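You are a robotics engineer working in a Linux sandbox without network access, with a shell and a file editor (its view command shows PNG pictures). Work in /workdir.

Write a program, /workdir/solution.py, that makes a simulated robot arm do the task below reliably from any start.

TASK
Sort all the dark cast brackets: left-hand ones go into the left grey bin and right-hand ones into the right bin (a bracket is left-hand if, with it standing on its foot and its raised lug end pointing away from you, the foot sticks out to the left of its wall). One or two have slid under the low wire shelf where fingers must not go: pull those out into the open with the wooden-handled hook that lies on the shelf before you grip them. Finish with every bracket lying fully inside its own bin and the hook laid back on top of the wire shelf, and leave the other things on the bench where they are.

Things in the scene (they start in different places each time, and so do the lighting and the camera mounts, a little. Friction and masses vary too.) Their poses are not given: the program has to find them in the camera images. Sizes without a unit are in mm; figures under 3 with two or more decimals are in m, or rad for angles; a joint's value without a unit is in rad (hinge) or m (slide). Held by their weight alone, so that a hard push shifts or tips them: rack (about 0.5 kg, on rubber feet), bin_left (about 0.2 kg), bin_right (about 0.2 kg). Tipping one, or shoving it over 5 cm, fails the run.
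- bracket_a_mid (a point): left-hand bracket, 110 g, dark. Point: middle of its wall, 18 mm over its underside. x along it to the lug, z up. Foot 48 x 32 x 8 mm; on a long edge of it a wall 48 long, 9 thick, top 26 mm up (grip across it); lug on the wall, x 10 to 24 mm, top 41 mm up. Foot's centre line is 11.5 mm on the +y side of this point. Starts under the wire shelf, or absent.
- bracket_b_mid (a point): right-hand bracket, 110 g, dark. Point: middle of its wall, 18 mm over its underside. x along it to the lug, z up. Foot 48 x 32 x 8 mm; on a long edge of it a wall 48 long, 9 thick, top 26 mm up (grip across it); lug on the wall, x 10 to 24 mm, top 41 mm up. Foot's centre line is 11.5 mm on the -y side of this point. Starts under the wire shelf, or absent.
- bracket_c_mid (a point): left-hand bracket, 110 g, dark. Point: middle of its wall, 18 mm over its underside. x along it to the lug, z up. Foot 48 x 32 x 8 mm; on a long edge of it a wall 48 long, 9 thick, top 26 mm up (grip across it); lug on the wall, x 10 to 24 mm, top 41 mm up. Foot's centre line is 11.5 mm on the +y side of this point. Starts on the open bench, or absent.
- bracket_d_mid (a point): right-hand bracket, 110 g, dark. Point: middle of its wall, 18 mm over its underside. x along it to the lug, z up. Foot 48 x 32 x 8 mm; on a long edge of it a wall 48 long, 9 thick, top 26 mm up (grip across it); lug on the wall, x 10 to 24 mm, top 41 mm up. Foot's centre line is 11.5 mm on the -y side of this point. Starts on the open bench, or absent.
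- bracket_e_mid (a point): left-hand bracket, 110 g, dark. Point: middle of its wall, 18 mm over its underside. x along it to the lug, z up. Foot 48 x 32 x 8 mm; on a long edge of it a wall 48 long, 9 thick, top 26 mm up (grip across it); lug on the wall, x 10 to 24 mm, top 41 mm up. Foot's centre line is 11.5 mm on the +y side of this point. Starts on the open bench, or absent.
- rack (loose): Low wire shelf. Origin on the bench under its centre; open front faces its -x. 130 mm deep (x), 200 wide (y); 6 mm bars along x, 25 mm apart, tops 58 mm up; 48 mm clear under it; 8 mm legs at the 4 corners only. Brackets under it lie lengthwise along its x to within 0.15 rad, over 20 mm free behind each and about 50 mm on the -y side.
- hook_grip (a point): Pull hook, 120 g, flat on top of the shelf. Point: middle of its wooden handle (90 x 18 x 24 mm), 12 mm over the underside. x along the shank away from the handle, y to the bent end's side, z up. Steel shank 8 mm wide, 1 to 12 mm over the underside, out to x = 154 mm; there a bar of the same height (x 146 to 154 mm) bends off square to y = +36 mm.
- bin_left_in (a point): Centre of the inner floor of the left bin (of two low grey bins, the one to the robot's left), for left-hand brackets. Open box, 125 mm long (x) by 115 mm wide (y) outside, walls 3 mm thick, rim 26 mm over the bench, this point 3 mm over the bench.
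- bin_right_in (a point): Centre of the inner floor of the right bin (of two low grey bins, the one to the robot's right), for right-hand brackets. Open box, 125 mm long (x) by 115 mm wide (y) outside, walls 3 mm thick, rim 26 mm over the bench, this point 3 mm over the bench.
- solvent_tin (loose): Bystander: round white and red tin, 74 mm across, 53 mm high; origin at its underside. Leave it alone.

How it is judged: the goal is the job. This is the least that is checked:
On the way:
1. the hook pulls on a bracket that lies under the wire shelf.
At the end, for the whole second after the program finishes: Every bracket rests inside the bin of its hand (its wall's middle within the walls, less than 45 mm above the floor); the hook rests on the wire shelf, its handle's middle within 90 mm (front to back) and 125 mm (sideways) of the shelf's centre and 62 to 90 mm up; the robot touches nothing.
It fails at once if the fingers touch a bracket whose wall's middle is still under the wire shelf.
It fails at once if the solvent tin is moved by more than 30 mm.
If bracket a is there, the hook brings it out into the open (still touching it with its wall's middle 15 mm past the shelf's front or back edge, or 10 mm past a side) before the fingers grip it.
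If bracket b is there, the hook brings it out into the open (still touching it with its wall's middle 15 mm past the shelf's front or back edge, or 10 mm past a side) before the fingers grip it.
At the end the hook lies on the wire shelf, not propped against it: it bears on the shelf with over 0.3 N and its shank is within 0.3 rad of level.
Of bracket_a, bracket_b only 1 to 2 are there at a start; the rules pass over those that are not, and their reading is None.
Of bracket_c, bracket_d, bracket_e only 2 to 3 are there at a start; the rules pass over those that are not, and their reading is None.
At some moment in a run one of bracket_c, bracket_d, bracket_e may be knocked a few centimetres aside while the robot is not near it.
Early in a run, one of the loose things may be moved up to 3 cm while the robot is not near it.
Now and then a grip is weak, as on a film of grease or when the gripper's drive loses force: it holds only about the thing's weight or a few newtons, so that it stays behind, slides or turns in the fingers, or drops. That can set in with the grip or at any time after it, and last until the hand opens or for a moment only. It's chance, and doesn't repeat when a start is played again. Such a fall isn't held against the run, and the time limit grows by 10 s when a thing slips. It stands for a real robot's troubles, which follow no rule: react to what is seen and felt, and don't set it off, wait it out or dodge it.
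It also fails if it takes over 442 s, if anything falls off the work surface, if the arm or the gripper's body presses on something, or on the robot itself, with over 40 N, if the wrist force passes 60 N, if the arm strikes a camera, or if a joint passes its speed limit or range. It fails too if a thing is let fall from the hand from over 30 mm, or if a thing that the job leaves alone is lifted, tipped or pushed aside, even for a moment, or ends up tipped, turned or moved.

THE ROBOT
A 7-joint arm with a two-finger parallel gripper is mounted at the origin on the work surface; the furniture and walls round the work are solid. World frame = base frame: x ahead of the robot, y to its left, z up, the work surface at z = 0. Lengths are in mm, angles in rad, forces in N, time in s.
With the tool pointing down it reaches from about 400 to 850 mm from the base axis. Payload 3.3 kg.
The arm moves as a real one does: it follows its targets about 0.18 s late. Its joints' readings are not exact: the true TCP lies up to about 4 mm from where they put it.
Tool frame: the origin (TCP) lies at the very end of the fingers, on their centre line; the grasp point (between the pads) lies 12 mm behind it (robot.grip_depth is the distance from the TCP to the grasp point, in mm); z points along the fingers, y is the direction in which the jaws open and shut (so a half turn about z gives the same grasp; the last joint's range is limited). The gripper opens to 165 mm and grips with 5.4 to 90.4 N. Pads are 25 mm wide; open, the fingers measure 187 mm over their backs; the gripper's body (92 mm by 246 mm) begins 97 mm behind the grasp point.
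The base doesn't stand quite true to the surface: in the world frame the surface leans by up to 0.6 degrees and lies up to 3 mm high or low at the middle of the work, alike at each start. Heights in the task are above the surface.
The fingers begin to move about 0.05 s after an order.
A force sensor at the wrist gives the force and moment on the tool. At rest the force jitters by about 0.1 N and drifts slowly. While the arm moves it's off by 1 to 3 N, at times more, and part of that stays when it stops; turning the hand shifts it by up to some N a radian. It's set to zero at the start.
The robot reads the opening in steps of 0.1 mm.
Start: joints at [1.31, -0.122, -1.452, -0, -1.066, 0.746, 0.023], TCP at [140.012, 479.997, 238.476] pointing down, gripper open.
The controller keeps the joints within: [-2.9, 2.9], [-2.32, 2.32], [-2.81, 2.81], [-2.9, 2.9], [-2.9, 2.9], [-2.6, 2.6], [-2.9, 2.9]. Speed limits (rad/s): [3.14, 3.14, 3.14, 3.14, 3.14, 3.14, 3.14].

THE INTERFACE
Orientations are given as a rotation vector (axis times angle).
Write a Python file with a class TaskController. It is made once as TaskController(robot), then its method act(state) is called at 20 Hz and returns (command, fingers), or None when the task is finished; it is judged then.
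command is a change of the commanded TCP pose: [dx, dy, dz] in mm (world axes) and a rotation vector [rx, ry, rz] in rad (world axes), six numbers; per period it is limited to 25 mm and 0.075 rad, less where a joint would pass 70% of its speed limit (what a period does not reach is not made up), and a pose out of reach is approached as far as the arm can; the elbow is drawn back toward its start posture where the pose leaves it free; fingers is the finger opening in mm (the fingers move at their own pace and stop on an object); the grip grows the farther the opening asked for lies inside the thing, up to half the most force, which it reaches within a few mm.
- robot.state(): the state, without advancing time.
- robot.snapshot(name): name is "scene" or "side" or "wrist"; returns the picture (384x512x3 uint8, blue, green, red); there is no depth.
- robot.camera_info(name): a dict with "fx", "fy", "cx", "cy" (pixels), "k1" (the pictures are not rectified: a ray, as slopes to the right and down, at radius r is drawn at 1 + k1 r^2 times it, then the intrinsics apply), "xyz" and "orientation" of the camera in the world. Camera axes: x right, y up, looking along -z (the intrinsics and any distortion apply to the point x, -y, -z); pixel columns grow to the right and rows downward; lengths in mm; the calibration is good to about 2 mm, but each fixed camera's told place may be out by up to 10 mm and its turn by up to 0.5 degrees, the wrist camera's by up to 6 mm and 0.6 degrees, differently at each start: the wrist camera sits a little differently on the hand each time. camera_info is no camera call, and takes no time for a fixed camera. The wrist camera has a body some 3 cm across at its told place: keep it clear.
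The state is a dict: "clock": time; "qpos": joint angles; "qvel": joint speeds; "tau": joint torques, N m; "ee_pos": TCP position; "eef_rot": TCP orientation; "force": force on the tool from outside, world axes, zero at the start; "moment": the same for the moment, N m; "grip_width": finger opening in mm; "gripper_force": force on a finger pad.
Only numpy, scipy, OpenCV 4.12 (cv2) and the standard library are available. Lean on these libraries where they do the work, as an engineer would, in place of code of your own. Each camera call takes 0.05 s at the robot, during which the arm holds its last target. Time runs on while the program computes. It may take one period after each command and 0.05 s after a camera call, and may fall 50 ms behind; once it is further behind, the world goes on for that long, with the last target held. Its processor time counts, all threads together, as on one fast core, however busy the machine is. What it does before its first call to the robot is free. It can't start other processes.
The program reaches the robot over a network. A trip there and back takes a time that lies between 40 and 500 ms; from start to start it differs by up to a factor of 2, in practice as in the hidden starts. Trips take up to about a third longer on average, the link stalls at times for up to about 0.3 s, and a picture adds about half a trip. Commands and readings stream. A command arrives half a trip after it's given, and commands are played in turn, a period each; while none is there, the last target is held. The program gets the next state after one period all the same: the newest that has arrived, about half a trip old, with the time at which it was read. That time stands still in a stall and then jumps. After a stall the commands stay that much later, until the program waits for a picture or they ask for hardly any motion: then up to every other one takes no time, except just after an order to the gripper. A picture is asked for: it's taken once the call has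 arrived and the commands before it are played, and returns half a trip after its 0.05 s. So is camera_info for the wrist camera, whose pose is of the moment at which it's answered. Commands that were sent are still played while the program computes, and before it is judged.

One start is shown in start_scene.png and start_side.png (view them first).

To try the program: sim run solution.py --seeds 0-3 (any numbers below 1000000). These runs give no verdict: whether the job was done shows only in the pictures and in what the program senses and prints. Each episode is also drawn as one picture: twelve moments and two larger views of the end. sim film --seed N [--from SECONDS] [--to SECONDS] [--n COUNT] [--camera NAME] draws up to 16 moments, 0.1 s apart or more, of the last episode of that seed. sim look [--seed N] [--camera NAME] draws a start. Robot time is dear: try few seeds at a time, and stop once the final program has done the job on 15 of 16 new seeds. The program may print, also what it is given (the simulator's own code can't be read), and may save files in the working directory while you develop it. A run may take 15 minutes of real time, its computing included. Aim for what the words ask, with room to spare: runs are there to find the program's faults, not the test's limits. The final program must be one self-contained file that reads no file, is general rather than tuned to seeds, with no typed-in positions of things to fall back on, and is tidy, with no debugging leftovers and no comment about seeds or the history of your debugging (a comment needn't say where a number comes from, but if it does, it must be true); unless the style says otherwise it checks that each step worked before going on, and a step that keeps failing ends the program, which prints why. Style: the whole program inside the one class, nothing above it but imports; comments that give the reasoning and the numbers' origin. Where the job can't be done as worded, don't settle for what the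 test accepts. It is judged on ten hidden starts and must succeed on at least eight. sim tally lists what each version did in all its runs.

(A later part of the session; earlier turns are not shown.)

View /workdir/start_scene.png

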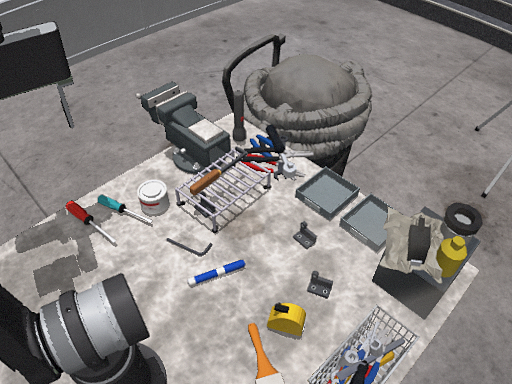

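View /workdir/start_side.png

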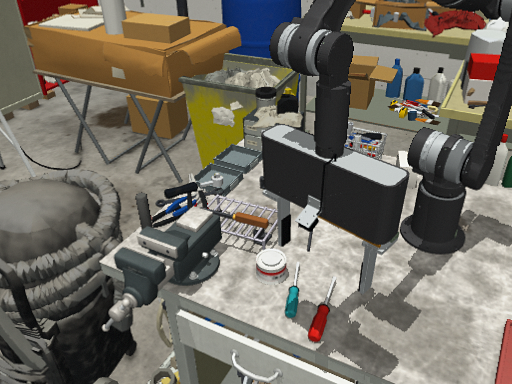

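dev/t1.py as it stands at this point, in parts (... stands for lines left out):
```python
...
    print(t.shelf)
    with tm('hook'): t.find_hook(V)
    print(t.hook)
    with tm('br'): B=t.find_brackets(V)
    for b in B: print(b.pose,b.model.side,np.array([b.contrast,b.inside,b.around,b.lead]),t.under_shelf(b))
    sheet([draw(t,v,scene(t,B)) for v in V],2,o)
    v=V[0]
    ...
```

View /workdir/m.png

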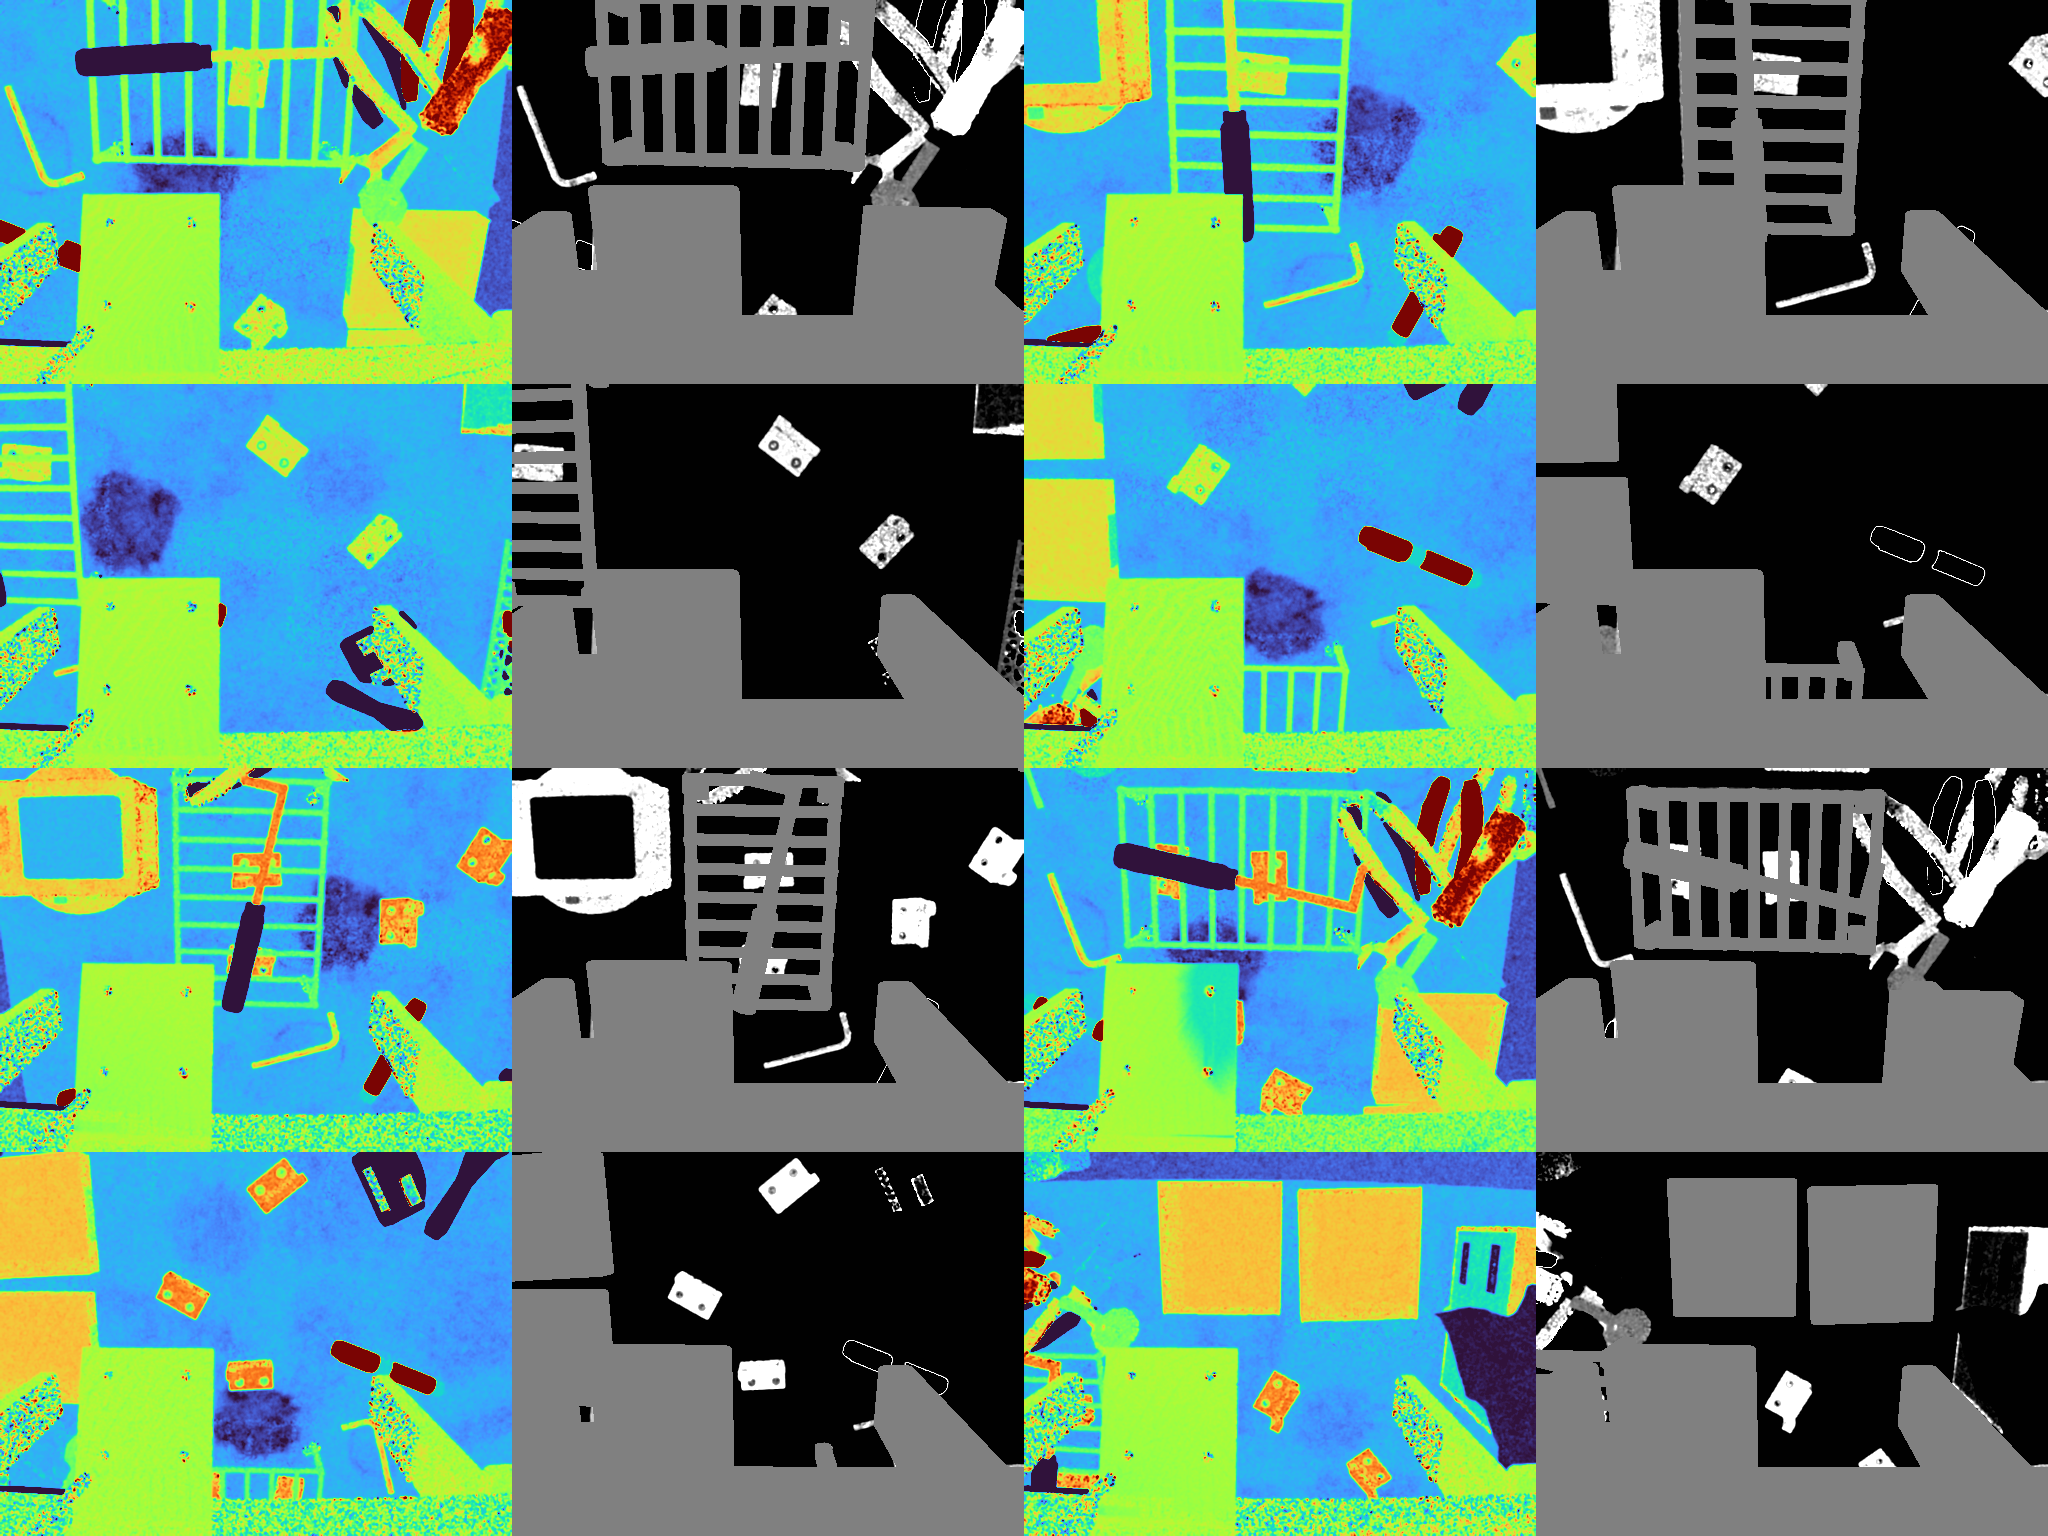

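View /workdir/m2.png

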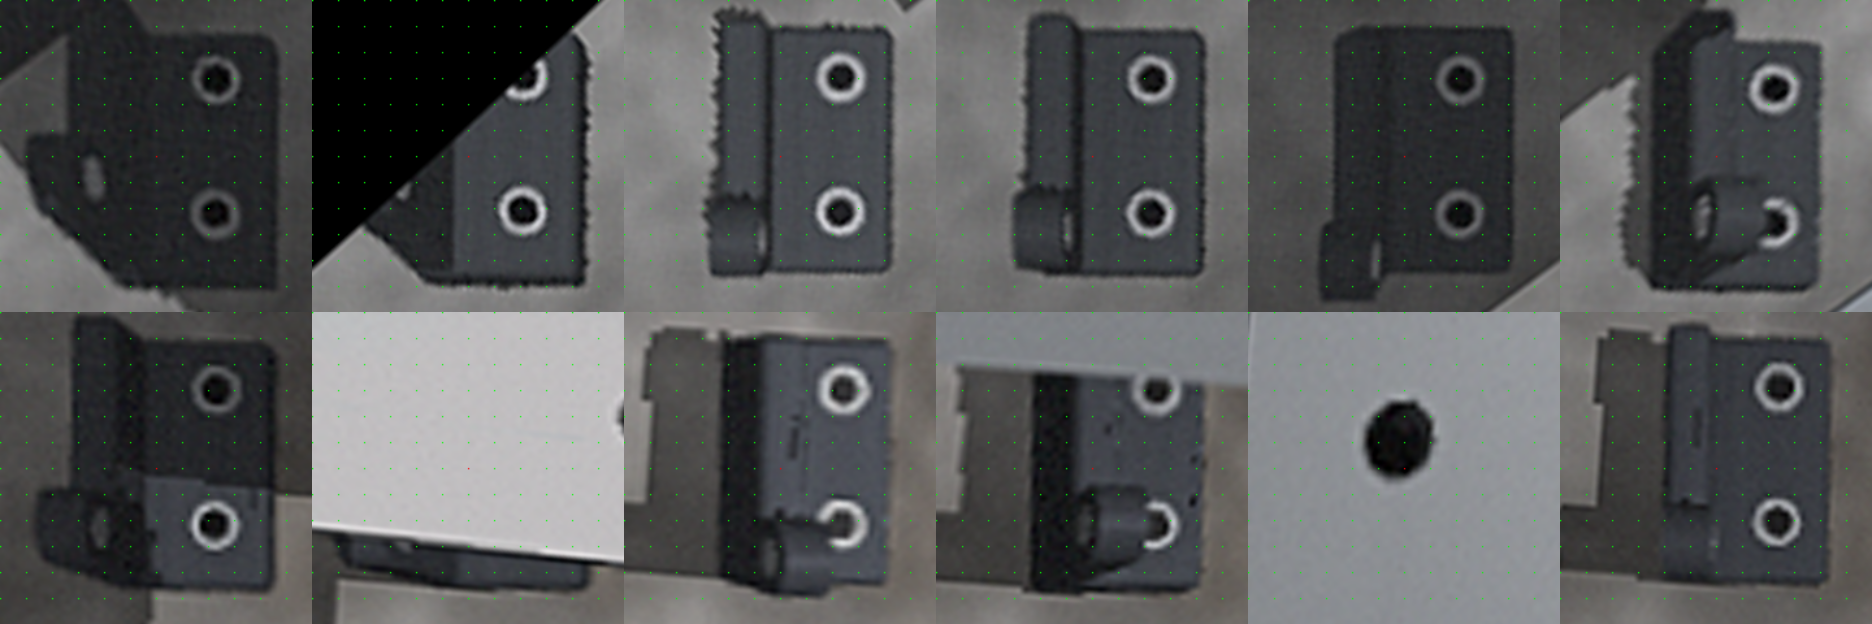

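```bash
cd /workdir; python3 - <<'E'
s=open('solution.py').read()
def rep(a,b):
    global s
    assert s.count(a)==1,(s.count(a),a); s=s.replace(a,b)
rep('''    SURVEY = [(470, 150, np.pi / 2), (470, -10, np.pi / 2), (400, 130, 0.0),
              (380, -50, 0.0), (460, 10, -np.pi / 2), (590, -10, 0.0)]
    MAP_CORNER, MAP_CELLS, MAP_STEP = (320.0, -240.0), (225, 300), 2.0  # the area searched
''','''    SURVEY = [(470, 150, np.pi / 2), (470, -10, np.pi / 2), (410, 150, 0.0),
              (390, -50, 0.0), (460, 10, -np.pi / 2), (590, -10, 0.0)]
    MAP_CORNER, MAP_CELLS, MAP_STEP = (300.0, -240.0), (235, 290), 2.0  # the area searched
''')
rep('''    TIME_LIMIT = 442.0
''','')
rep('''    SHELF_TOP, SHELF_HALF_DEPTH, SHELF_HALF_WIDTH = 58.0, 65.0, 100.0
''','''    SHELF_TOP, SHELF_FRONT = 58.0, -65.0
    CARRY = 52.0  # an underside this high passes over the brackets, those in the bins too
''')
rep('''        centre = np.array([1.5, 6.4 * sign, 11.5])''','''        holes = [np.array([(x + 2.4 * np.cos(a), 17.5 * sign + 2.4 * np.sin(a), 8.5)
                           for a in np.arange(6) * np.pi / 3]) for x in (-13, 13)]
        centre = np.array([1.5, 6.4 * sign, 11.5])''')
rep('''for part in (foot, wall, lug)]
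''','''for part in (foot, wall, lug, *holes)]
''')
rep('''parts=parts, grip=grip, width=width)''','''parts=parts[:3], holes=parts[3:],
                                  grip=grip, width=width)''')
rep("# 0.06 for the bars, 0.11 to 0.2 for","# 0.05 to 0.1 for the bars, 0.1 to 0.2 for")
rep("(view.blue - 0.07) / 0.04","(view.blue - 0.055) / 0.035")
rep('''    def bracket_evidence(self, view):''','''    def hole_evidence(self, view):
        """The foot's two holes: small spots far darker than their bright rims."""
        grey = np.log(view.image[..., 1].astype(np.float32) + 4)
        depth = cv2.morphologyEx(grey, cv2.MORPH_BLACKHAT, cv2.getStructuringElement(cv2.MORPH_ELLIPSE, (11, 11)))
        return view, np.clip((depth - 0.7) / 0.5, 0, 1) * view.clear

    def bracket_evidence(self, view):''')
rep('''        chart = (total / np.maximum(weight, 1)).astype(np.float32)
''','''        chart = np.dstack([total, weight]).astype(np.float32)

        def mean_under(mask):  # over what was seen; little seen counts for little
            sums = cv2.filter2D(chart, -1, mask / mask.sum(), borderType=cv2.BORDER_CONSTANT)
            return (sums[..., 0] / np.maximum(sums[..., 1], 0.6)).ravel()

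''')
rep('''            around = self.grow(inside, 5) - self.grow(inside, 1)
            responses.append(cv2.filter2D(chart, -1, inside / inside.sum() - around / around.sum(),
                                          borderType=cv2.BORDER_CONSTANT).ravel())
''','''            responses.append(mean_under(inside) - mean_under(self.grow(inside, 5) - self.grow(inside, 1)))
''')
rep('''        contrast, pose = self.search(layers, self.bars, 55, np.arange(0, np.pi, 0.04), 1, 0)[0]
''','''        yaws = np.arange(0, np.pi, 0.05) if self.shelf is None else self.shelf[3] + np.arange(-0.3, 0.31, 0.05)
        contrast, pose = self.search(layers, self.bars, 55, yaws, 1, 0)[0]
''')
rep('''            yield from self.settle()
        return self.make_view''','''            yield from self.settle()
        else:  # at rest, but short of a pose out of reach
            self.target = self.target + self.lag()
        return self.make_view''')
rep('''    def arrived(self):
        error = self.hand - self.target
        return np.linalg.norm(error[:3]) < 0.6 and np.abs(self.wrap(error[3:])).max() < 0.004
''','''    def lag(self):
        """The pose read less the pose commanded."""
        error = self.hand - self.target
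        return np.r_[error[:3], self.wrap(error[3:])]

    def arrived(self):
        error = self.lag()
        return np.linalg.norm(error[:3]) < 0.7 and np.abs(error[3:]).max() < 0.005
''')
rep('''        start, delta = self.target, self.hand - self.target
        delta[3:] = self.wrap(delta[3:])
''','''        start, delta = self.target, self.lag()
''')
s=s[:s.index('    def fit_bracket(')]
s+='''    def fit_bracket(self, views, guess, models):
        """The best fit near the guess, with its lead (in pixels) over the best fit of the other hand."""
        layers = [self.bracket_evidence(view) for view in views]
        holes = [self.hole_evidence(view) for view in views]
        fits = []
        for model in models:
            def outline_score(pose):
                return self.score(layers, model.parts, pose)

            def score(pose):  # the holes are small but tell the foot's side, hence their weight
                return outline_score(pose) + (3 * self.score(holes, model.holes, pose) if model.standing else 0)

            corners = np.vstack(model.parts)
            middle = (corners.min(0) + corners.max(0)) / 2 * (1, 1, 0)
            starts = [self.compose(self.pose(*guess[:2], 0, yaw), self.pose(*-middle))
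                      for yaw in np.arange(0, 2 * np.pi, np.pi / 10)]
            values = np.array([outline_score(pose) for pose in starts])
            peaks = np.flatnonzero((values >= np.roll(values, 1)) & (values >= np.roll(values, -1)))
            for k in peaks[np.argsort(-values[peaks])][:3 if model.standing else 2]:
                pose = self.refine(outline_score, starts[k], [3, 3, 0, 0.12, 0, 0])[1]
                fits.append((*self.refine(score, pose, [1, 1, 0, 0.03, 0, 0]), model))
        fits.sort(key=lambda fit: -fit[0])
        value, pose, model = fits[0]
        rival = next(fit[0] for fit in fits if fit[2].side != model.side)
        inside, around = self.agreement(layers, model.parts, pose)
        return SimpleNamespace(pose=pose, model=model, inside=inside, around=around, lead=value - rival)

    def dark_blobs(self, views):
        """Poses of the bracket-sized patches of bracket colour outside the bins."""
        layers = [self.bracket_evidence(view) for view in views]
        blob = [self.box((-23, 23), (-16, 16), [0])]
        found = self.search(layers, blob, 12, np.arange(0, np.pi, np.pi / 8), 8, 36)
        # No bracket can have got behind the shelf, where the clutter has the same colour.
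        return [pose for contrast, pose in found
                if contrast > 1.1 and self.into(self.shelf, pose[:3])[0] < -self.SHELF_FRONT]

    def find_brackets(self, views):
        """Brackets in the open and under the shelf, each fitted as if it stood on its foot."""
        standing = [model for model in self.bracket_models if model.standing]
        fits = [self.fit_bracket(views, guess, standing) for guess in self.dark_blobs(views)]
        fits = [fit for fit in fits if fit.inside > 0.4 and fit.around < -0.5]
        return ([fit for fit in fits if not self.under_shelf(fit.pose, 30)],
                [fit for fit in fits if self.under_shelf(fit.pose, 30)])

    def under_shelf(self, point, margin):
        x, y, _ = np.abs(self.into(self.shelf, point[:3]))
        return x < margin - self.SHELF_FRONT and y < 105

    def hook_on_shelf(self):
        if self.hook is None or self.hook[2] < self.SHELF_TOP or abs(self.hook[4]) > 0.1:
            return False
        return all(self.under_shelf(point, 0) for point in self.out_of(self.hook, [(0, 0, 0), (80, 0, 0)]))

    def outline(self, bracket, frame, parts=slice(None)):
        """A bracket's corners seen from above, in the given frame."""
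        return self.into(frame, self.out_of(bracket.pose, np.vstack(bracket.model.parts[parts])))[:, :2]

    def look_at(self, place, yaw, left=0.0, z=170.0):
        """A picture with the place in its clear upper half, `left` mm left of the middle."""
        frame = self.pose(*place[:2], z, yaw)
        goal = self.compose(frame, self.pose(15 - self.mount_pos[0], -left - self.mount_pos[1]))
        goal[:2] *= max(1.0, 360 / np.linalg.norm(goal[:2]))  # no nearer the base than this
        goal[3] = self.heading(goal, [yaw])
        return (yield from self.look(goal))

    def rise(self, z=130.0):
        """Straight up, to where the fingertips clear the shelf and the clutter beside it."""
        if self.target[2] < z:
            yield from self.go(self.at_height(z))

    def take_pictures(self, places):
        yield from self.rise()
        views = []
        for x, y, yaw in places:
            views.append((yield from self.look(self.pose(x, y, self.LOOK_Z, yaw))))
        return views

    # ------------------------------------------------------- sorting one bracket

    def inspect(self, place, yaw):
        """Pose and hand of the bracket near the place, from fresh pictures; None if in doubt.

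        The hand shows in which end the lug stands out at, so it is seen aslant from
        both sides of the wall, and from the ends too if that doesn't decide it.
        """
        yaw = self.heading(place, [yaw, yaw + np.pi])
        nearer = np.sign(self.into(self.pose(*place[:2], 0, yaw), self.target[:3])[1]) or 1.0
        views = [(yield from self.look_at(place, yaw, -140 * nearer))]
        blobs = [blob for blob in self.dark_blobs(views) if np.linalg.norm(blob[:2] - place[:2]) < 70]
        if blobs:  # it may have been knocked aside since it was last seen
            place = min(blobs, key=lambda blob: np.linalg.norm(blob[:2] - place[:2]))
        views.append((yield from self.look_at(place, yaw, 140 * nearer)))
        views.append((yield from self.look_at(place, yaw, 0, 110)))
        bracket = self.fit_bracket(views, place, self.bracket_models)
        if bracket.inside > 0.6 and bracket.lead < 100:
            yield from self.rise()
            across = self.heading(place, [yaw + np.pi / 2, yaw - np.pi / 2])
            for left in (140, -140):
                views.append((yield from self.look_at(bracket.pose, across, left)))
            bracket = self.fit_bracket(views, place, self.bracket_models)
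        self.say(f"bracket at {bracket.pose[:2].round()}: {('left', 'right')[bracket.model.side]}-hand, "
                 f"{'standing' if bracket.model.standing else 'toppled'} "
                 f"(fit {bracket.inside:.2f}, lead {bracket.lead:.0f})")
        return bracket if bracket.inside > 0.6 and bracket.around < -0.6 and bracket.lead > 60 else None

    def grasp(self, grip, width, slack):
        """Comes down over the grip pose and closes; True if the fingers hold something that wide."""
        self.opening = width + slack
        above = grip + (0, 0, 36, 0, 0, 0)
        yield from self.go(np.r_[above[:2], max(above[2] + 30, min(self.target[2], 130)), above[3:]])
        yield from self.go(above, 200)
        if (yield from self.lower(grip[2])) < grip[2] + 4:
            yield from self.fingers(0.0)
            if self.holds(width):
                return True
        self.say(f"no grip: stopped at z = {self.hand[2]:.0f}, opening {self.state['grip_width']:.1f}")
        yield from self.release(width + slack)
        return False

    def release(self, opening):
        yield from self.fingers(opening)
        yield from self.rise()
        self.opening = 10.0

    def free_place(self, side, held, width):
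        """Where in its bin the hand should set the outline it holds: (x, y, yaw) in the bin's frame.

        The jaws run along the bin, so that the gripper's long body keeps off the
        clutter beside the bins. Brackets are packed into the corners toward the
        other bin, which leaves room for a third in the middle.
        """
        fingers = self.box((-13, 13), (-width / 2 - 16, width / 2 + 16), [0])[:, :2]
        options = []
        for yaw in (np.pi / 2, -np.pi / 2):
            spin = np.array([[np.cos(yaw), np.sin(yaw)], [-np.sin(yaw), np.cos(yaw)]])
            boxes = [np.array([(points @ spin).min(0), (points @ spin).max(0)]) for points in (held, fingers)]
            low = np.maximum(8 - self.BIN_INNER - boxes[0][0], 5 - self.BIN_INNER - boxes[1][0])
            high = np.minimum(self.BIN_INNER - 8 - boxes[0][1], self.BIN_INNER - 5 - boxes[1][1])
            for place in itertools.product(*np.linspace(low, high, 21).T):
                gap = min([8.0] + [np.maximum(other[0] - box[1] - place, box[0] + place - other[1]).max()
                                   for other in self.in_bin[side] for box in boxes])
                x, y = boxes[0].mean(0) + place
                worth = 20 * gap + abs(x) + y * (2 * side - 1) - abs(yaw - self.target[3])
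                options.append((worth, (*place, yaw), boxes[0] + place))
        return max(options, key=lambda option: option[0])[1:]

    def sort(self, seen):
        """Takes one bracket from the open bench to its bin; True if it is seen to lie there."""
        yield from self.rise()
        bracket = yield from self.inspect(seen.pose, seen.pose[3])
        if bracket is None or self.under_shelf(bracket.pose, 30):
            return False
        side, width = bracket.model.side, bracket.model.width
        grip = self.compose(bracket.pose, bracket.model.grip)
        grip[3] = self.heading(grip, [grip[3], grip[3] + np.pi])
        if not (yield from self.grasp(grip, width, 16)):
            return False
        (x, y, yaw), taken = self.free_place(side, self.outline(bracket, grip), width)
        high, low = grip[2] + self.CARRY, grip[2] + self.BIN_FLOOR
        # It goes in over the front wall, so that it is never above the other bin.
        route = [self.at_height(high), self.compose(self.bins[side], self.pose(-110, y, high, yaw)),
                 self.compose(self.bins[side], self.pose(x, y, high, yaw))]
        placed = False
        for goal in route:
            yield from self.go(goal, 220)
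            if goal is not route[1]:
                yield from self.settle()
            if not self.holds(width):
                break
        else:
            # One that has slid in the fingers lands up to their 13 mm of hold early.
            if (yield from self.lower(low - 1)) > low + 15 and self.holds(width):
                self.say("the bracket met something in the bin: taking it back")
                for goal in route[::-1]:
                    yield from self.go(goal, 220)
                yield from self.lower(grip[2] - 1)
            else:
                placed = self.holds(width)
        if not self.holds(width):
            self.say("the bracket slipped from the fingers")
        yield from self.release(width + 8)
        return (yield from self.check_bins(side, taken if placed else None))

    def bin_news(self, before, after, side):
        """Where the picture has changed in and round a bin, as points in its frame (one a mm)."""
        change = np.log(after.image[..., 1] + 4.0) - np.log(before.image[..., 1] + 4.0)
        changed = np.abs(cv2.GaussianBlur(change - np.median(change), (0, 0), 1.5)) > 0.2
        changed &= self.steel_evidence(after)[1] > 0  # leaves out shadows on the bench
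        changed = cv2.morphologyEx(changed.astype(np.uint8), cv2.MORPH_OPEN, np.ones((4, 4), np.uint8))
        points = np.mgrid[-100:101, -62:63, 20:21].reshape(3, -1).T
        pixels = self.project(after, self.out_of(self.bins[side], points)).astype(np.float32)
        return points[cv2.remap(changed, pixels[None], None, cv2.INTER_NEAREST)[0] > 0, :2]

    def check_bins(self, side, taken):
        """True if one more bracket lies in that bin; `taken` is the room it was set down in, if it was.

        The bins have the brackets' colour, so this compares two pictures from the same pose.
        """
        before = self.bins_view
        for _ in range(3):
            self.bins_view, = yield from self.take_pictures(self.SURVEY[-1:])
            self.find_bins([self.bins_view])
            news = self.bin_news(before, self.bins_view, side)
            inside = (np.abs(news) < self.BIN_INNER).all(1)
            on_front_rim = news[np.abs(news[:, 0] + self.BIN_INNER[0] + 3) < 3]
            if taken is not None or len(on_front_rim) < 60:
                break
            self.say("a dropped bracket leans on the bin's rim: pushing it off")
            yield from self.push_off_rim(side, on_front_rim[:, 1].mean(), 1 if inside.mean() > 0.5 else -1)
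        else:
            raise RuntimeError("a dropped bracket stays on the bin's rim")
        if inside.sum() < 400:  # a third of a bracket's foot
            strays = self.bin_news(before, self.bins_view, 1 - side)
            if (np.abs(strays) < self.BIN_INNER).all(1).sum() > 900:
                raise RuntimeError("a dropped bracket has bounced into the wrong bin")
            return False
        self.in_bin[side].append(np.percentile(news[inside], [3, 97], axis=0) if taken is None else taken)
        self.say(f"{len(self.in_bin[side])} in the {('left', 'right')[side]} bin")
        return True

    def push_off_rim(self, side, y, way):
        """Sweeps the shut fingers over the front rim, inward (way = 1) or outward, 4 mm above it."""
        rim = -self.BIN_INNER[0]
        self.opening = 0.0
        start, end = (self.compose(self.bins[side], self.pose(rim + way * x, y, 30)) for x in (-45, 0))
        yield from self.go(start + (0, 0, 60, 0, 0, 0))
        if (yield from self.lower(start[2])) < start[2] + 5:
            yield from self.move(end, 30, 6)
            yield from self.move(start, 60, 6)
        yield from self.release(10.0)

    # ---------------------------------------------------------------- the hook

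    def hand_for_hook(self, x, y, underside, yaw=0.0):
        """The hand pose that puts the handle's middle at (x, y) in the shelf's frame."""
        hook = self.compose(self.shelf, self.pose(x, y, underside + self.HOOK_HALF_HEIGHT, yaw))
        hand = self.compose(hook, self.pose(*self.HOOK_GRIP))
        hand[3] = self.heading(hand, [hand[3]])
        return hand

    def hook_held(self):
        return self.holds(18.0)

    def hook_seated(self):
        """Looks whether the hook still sits in the fingers as it was gripped: neither slid nor drooped."""
        view = yield from self.look()
        if not self.hook_held():
            return False
        score = self.hook_score([view])
        seat = self.compose(view.hand, self.pose(*-self.HOOK_GRIP))
        fits = [self.refine(lambda shift: score(self.compose(seat, shift)), self.pose(0, 0, 0, 0, droop),
                            [3, 0, 0, 0, 0.05, 0]) for droop in (0, 0.2, 0.45)]
        slide, _, _, _, droop, _ = max(fits, key=lambda fit: fit[0])[1]
        seated = abs(slide) < 6 and abs(droop) < 0.13
        if not seated:
            self.say(f"the hook has slid {slide:.0f} mm and turned {droop:.2f} rad in the fingers")
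        return seated

    def carry_hook(self, *route, speed=200.0):
        """False if the hook snags or is lost; it then stays where that was felt."""
        for goal in route:
            if not (yield from self.move(goal, speed, 9.0)) or not self.hook_held():
                self.say("the hook snagged" if self.hook_held() else "the hook slipped from the fingers")
                return False
        return True

    def set_hook_down(self):
        """Lays the hook on the shelf if its weight is over it, else on the bench, and lets go."""
        if self.hook_held():
            spots = self.out_of(self.target, [(0, 0, 0), (70, 0, 0), (146, 0, 0), (146, 36, 0)])
            over = [self.target[2] > self.SHELF_TOP and self.under_shelf(spot, 0) for spot in spots]
            surface = self.SHELF_TOP if all(over[:2]) else 0.0
            if any(over) and not surface:  # half over the shelf: it would be left propped on it
                yield from self.go(self.at_height(self.target[2] + 35))
                yield from self.go(np.r_[self.parking()[:2], self.target[2], self.parking()[3:]], 150)
            z = surface + self.HOOK_HALF_HEIGHT + self.HOOK_GRIP[2]
            # A drooping hook lands on its tip, and takes some 5 N there to turn level in the fingers.
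            yield from self.lower(z - 1, 15.0)
        yield from self.release(40.0)

    def parking(self, underside=SHELF_TOP + 22):
        """The hook across the shelf's front, beyond where the brackets are pulled to."""
        return self.hand_for_hook(self.SHELF_FRONT - 160, 75, underside, -np.pi / 2)

    def pull(self, bracket, others):
        """Reaches in along the bracket's -y side, moves the bent end behind it and draws it out."""
        outline = self.outline(bracket, self.shelf)
        edge, far = outline[:, 1].min(), outline[:, 0].max()
        # The hook spans -4 to +36 mm about its shank; it passes midway between the bracket and
        # the next one or the shelf's leg, 10 mm from the bracket if there is more room than that.
        # It goes in above the brackets' feet, so it keeps a little nearer a foot than a wall.
        lanes = []
        for parts in (slice(None), slice(1, None)):
            bound = max([-88.0] + [self.outline(other, self.shelf, parts)[:, 1].max() for other in others])
            own = self.outline(bracket, self.shelf, parts)[:, 1].min()
            lanes.append(max((own + bound) / 2 - 16, own - 46))
        lane = lanes[0] + np.clip(lanes[1] - lanes[0], -3, 3)
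        # Places along x for the handle's middle; the bent end's near face is 146 mm ahead of it.
        outside = self.SHELF_FRONT - 12 - 154
        deep = min(far + 9 - 146, self.SHELF_FRONT - self.HOOK_GRIP[0] - 17)  # the fingers stay outside
        out = self.SHELF_FRONT - 50 - 146  # leaves the bracket 50 mm clear of the shelf
        outside = min(outside, outline[:, 0].min() - 12 - 154)
        at = self.hand_for_hook
        if not ((yield from self.carry_hook(at(outside, lane, self.CARRY))) and (yield from self.hook_seated())):
            return False
        # Touching the bench levels the hook, should it droop by less than the camera can see.
        bench = at(outside, lane, 0)[2]
        yield from self.go(at(outside, lane, 22), 150)
        if (yield from self.lower(bench - 1)) > bench + 3:
            self.say("the hook touched down too early")
            return False
        reach = [at(outside, lane, 11), at(deep, lane, 11), at(deep, edge - 12, 11), at(deep, edge - 12, 2),
                 at(deep, edge - 7, 2)]
        draw = [at(out, edge - 7, 2), at(out + 7, edge - 11, 2), at(out + 7, edge - 11, self.CARRY)]
        return (yield from self.carry_hook(*reach, *draw, speed=80))

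    def take_hook(self, hidden):
        """Grips the hook where it lies and brings it clear of the shelf; drops from `hidden` what comes with it."""
        grip = self.compose(self.hook, self.pose(*self.HOOK_GRIP))
        grip[3] = self.heading(grip, [grip[3]])
        if abs(grip[3] - np.arctan2(grip[1], grip[0])) > 2.7:
            raise RuntimeError("the hook has fallen so that the wrist can't turn to it")
        if not (yield from self.grasp(grip, 18.0, 20)):
            return False
        tips = self.out_of(self.hook, [(154, 0, 0), (154, 36, 0)])
        if self.hook[2] < 20 and any(self.under_shelf(tip, 10) for tip in tips):
            # It was left under the shelf: straight back out, with any bracket it is behind.
            caught = [np.abs(self.into(self.hook, bracket.pose[:3])[:2] - (100, 20)) < (46, 20) for bracket in hidden]
            hidden[:] = [bracket for bracket, inside in zip(hidden, caught) if not inside.all()]
            depth = self.into(self.shelf, tips)[:, 0].max() - (self.SHELF_FRONT - 42)
            back = np.r_[self.turn(self.shelf).apply([1, 0, 0]), 0, 0, 0]
            raised = grip + (0, 0, 2, 0, 0, 0)
            if not (yield from self.carry_hook(raised, raised - depth * back, raised - (depth - 7) * back, speed=80)):
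                return False
        if self.hook[2] < 20:
            return (yield from self.carry_hook(self.at_height(grip[2] + self.CARRY), speed=120))
        lifted = self.at_height(max(self.parking()[2], grip[2] + 22))
        return ((yield from self.carry_hook(lifted, np.r_[lifted[:4], 0, 0], speed=120))
                and (yield from self.hook_seated())
                and (yield from self.carry_hook(self.parking())))

    def use_hook(self, hidden):
        """Pulls the brackets out and brings the hook over its place; stops at the first mishap."""
        if not (yield from self.take_hook(hidden)):
            return
        # From +y to -y, so that none that is out lies in the hand's way to the next.
        hidden.sort(key=lambda bracket: -self.into(self.shelf, bracket.pose[:3])[1])
        for k, bracket in enumerate(hidden):
            self.say(f"pulling out the bracket at {bracket.pose[:2].round()}")
            if not (yield from self.pull(bracket, hidden[k + 1:])):
                return
        # It lies across the bars, with the whole of its length on the shelf.
        if (yield from self.carry_hook(self.parking())) and (yield from self.hook_seated()):
            yield from self.carry_hook(self.hand_for_hook(-12, 57, self.SHELF_TOP + 22, -np.pi / 2))

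    def look_at_shelf(self):
        """Finds the shelf, the hook and the brackets under and before the shelf, from close by."""
        yield from self.rise()
        across, along = self.shelf[3] - np.pi / 2, self.shelf[3]
        views = []
        # The bars and the hook hide different parts of the brackets from each of these.
        for x, y, yaw, left in [(0, 45, across, 80), (0, -10, across, -20), (0, 20, along, 0), (-110, 20, along, 0)]:
            views.append((yield from self.look_at(self.out_of(self.shelf, (x, y, 0)), yaw, left)))
        self.find_shelf(views)
        self.find_hook(views)
        if not self.hook_on_shelf():
            place = self.out_of(self.shelf, (-170, 0, 0)) if self.hook is None else self.out_of(self.hook, (20, 0, 0))
            for yaw, left in ((along, 60), (across, -60)):
                views.append((yield from self.look_at(place, yaw, left)))
            self.find_hook(views)
        if self.hook is None:
            raise RuntimeError("the hook is not to be seen lying the right way up")
        return self.find_brackets(views)

    def clear_shelf(self):
        """Ends with nothing under the shelf and the hook on it; returns the brackets now in the open."""
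        for _ in range(6):
            in_open, hidden = yield from self.look_at_shelf()
            self.say(f"{len(hidden)} under the shelf, hook {'on' if self.hook_on_shelf() else 'off'} the shelf")
            if not hidden and self.hook_on_shelf():
                return in_open
            yield from self.use_hook(hidden)
            yield from self.set_hook_down()
        raise RuntimeError("the work with the hook keeps failing")

    # ------------------------------------------------------------------ the job

    def do_job(self):
        # The first command moves the arm by its readings' error; the commands count from there.
        yield from self.pause(1.5)
        self.target = self.target + self.lag()
        views = self.calibrate((yield from self.take_pictures(self.SURVEY)))
        self.bins_view = views[-1]
        self.find_bins(views[-1:])
        for _ in range(7):
            self.find_shelf(views)
            self.find_hook(views)
            in_open, hidden = self.find_brackets(views)
            self.say(f"{len(in_open)} in the open, {len(hidden)} under the shelf")
            shelf_done = not hidden and self.hook_on_shelf()
            if shelf_done and not in_open:
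                return
            # The open bench goes first, as the hook needs the room.
            if (yield from self.sort_all(in_open)) and not shelf_done:
                yield from self.sort_all((yield from self.clear_shelf()))
            views = yield from self.take_pictures(self.SURVEY[3::-1])
        raise RuntimeError("a bracket on the bench could not be sorted")

    def sort_all(self, brackets):
        done = True
        for bracket in brackets:
            done &= yield from self.sort(bracket)
        return done

    def run(self):
        try:
            yield from self.do_job()
            self.say(f"done: {len(self.in_bin[0])} left-hand and {len(self.in_bin[1])} right-hand brackets sorted")
        except RuntimeError as why:
            self.say(f"stopped: {why}")
'''
open('solution.py','w').write(s)
E
sed -i 's/B=t.find_brackets(V)/B=sum(t.find_brackets(V),[])/; s/b.contrast,//; s/t.under_shelf(b)/t.under_shelf(b.pose,30)/; /^    v=V\[0\]/,$d' dev/t1.py; python3 dev/t1.py
cat > dev/wrap.py <<'E'

import pickle as _pk
_Base=TaskController
class TaskController(_Base):
    def __init__(s,robot):
        s.D=[]; s.log=[]; s.tag='%d'%abs(robot.camera_info('scene')['xyz'][0]*1000)
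        super().__init__(robot); s.st0=robot.state(); print('tag',s.tag,s.st0['ee_pos'])
    def act(s,st):
        try: r=super().act(st)
        except Exception:
            import traceback; print(traceback.format_exc()); r=None
        s.log.append((st['clock'],s.hand,s.target,st['force'],st['grip_width'],st['gripper_force'],s.opening,st['qpos'],st['moment']))
        if r is None: _pk.dump(dict(D=s.D,log=s.log,lens=s.lens,st0=s.st0),open('data/r%s.pkl'%s.tag,'wb'))
        return r
    def look(s,goal=None):
        v=yield from super().look(goal)
        s.D.append(dict(t=s.state['clock'],im=v.image,hand=v.hand,w=v.opening,shelf=s.shelf,hook=s.hook,bins=s.bins))
        return v
    def calibrate(s,V):
        p,r=s.mount_pos,s.mount_rot; o=super().calibrate(V); print('mount',(s.mount_pos-p).round(1),((s.mount_rot*r.inv()).as_rotvec()*1000).round(1)); return o
    def fingers(s,o):
        yield from super().fingers(o)
        if o==0: s.say('  closed w %.1f f %.1f'%(s.state['grip_width'],s.state['gripper_force']))
    def lower(s,z,*a):
        r=yield from super().lower(z,*a); s.say('  lower %.1f -> %.1f'%(z,r)); return r
    def find_shelf(s,V):
        super().find_shelf(V); s.say('  shelf %s'%s.shelf[[0,1,3]].round(2))
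    def find_hook(s,V):
        super().find_hook(V); s.say('  hook %s'%(None if s.hook is None else s.hook.round(2)))
    def pull(s,b,o):
        for x in [b]+o:
            q=s.outline(x,s.shelf); s.say('  in shelf: %s %s side %d in %.2f lead %.0f'%(q.min(0).round(1),q.max(0).round(1),x.model.side,x.inside,x.lead))
        return (yield from super().pull(b,o))
E
cat > dev/go.sh <<'E'
#!/bin/bash
cat solution.py dev/wrap.py $2 > dev/run.py; sim run dev/run.py --seeds $1
E
chmod +x dev/go.sh
```

View /workdir/m2.png

```text
   [cal 1.38s]
[ 81.02 -23.43 208.71] [ 0.54  4.27 -3.59] [-7.12 -7.64 -1.32] -0.005422407295554876
   [bins 0.44s]
[array([647.77,  35.51,   0.  ,  -0.03,   0.  ,   0.  ]), array([652.12, -97.59,   0.  ,  -0.03,   0.  ,   0.  ])]
   [shelf 3.24s]
[467.44 212.57   0.     1.54   0.     0.  ]
   [hook 4.13s]
[409.61 228.46  70.     0.03   0.     0.  ]
   [br 2.28s]
[502.03 -24.83   0.     0.93   0.     0.  ] 0 [  0.7   -1.   232.65] False
[ 411.27 -115.      0.      2.43    0.      0.  ] 0 [ 0.62 -1.   23.03] False
[492.64 215.4    0.     1.45   0.     0.  ] 0 [ 0.85 -1.   16.4 ] True
   [cal 0.95s]
[ 81.02 -23.43 208.7 ] [ 4.1   1.04 -1.15] [7.88 0.09 7.32] -0.035845644772052765
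   [bins 0.45s]
[array([658.34,  34.43,   0.  ,  -0.  ,   0.  ,   0.  ]), array([653.78, -97.8 ,   0.  ,   0.04,   0.  ,   0.  ])]
   [shelf 2.95s]
[461.9  214.82   0.     1.55   0.     0.  ]
   [hook 3.96s]
[407.8  220.06  70.     6.06   0.     0.  ]
   [br 2.55s]
[434.65  60.44   0.     0.08   0.     0.  ] 0 [  0.79  -1.   185.72] False
[ 407.05 -123.73    0.     -2.46    0.      0.  ] 0 [ 0.83 -1.   37.83] False
[499.73 -23.33   0.     2.61   0.     0.  ] 1 [  0.8   -1.   270.08] False
[479.43 208.8    0.     1.6    0.     0.  ] 1 [ 0.75 -1.   56.29] True
[393.21 214.28   0.     1.5    0.     0.  ] 0 [ 0.78 -1.   36.12] True
```

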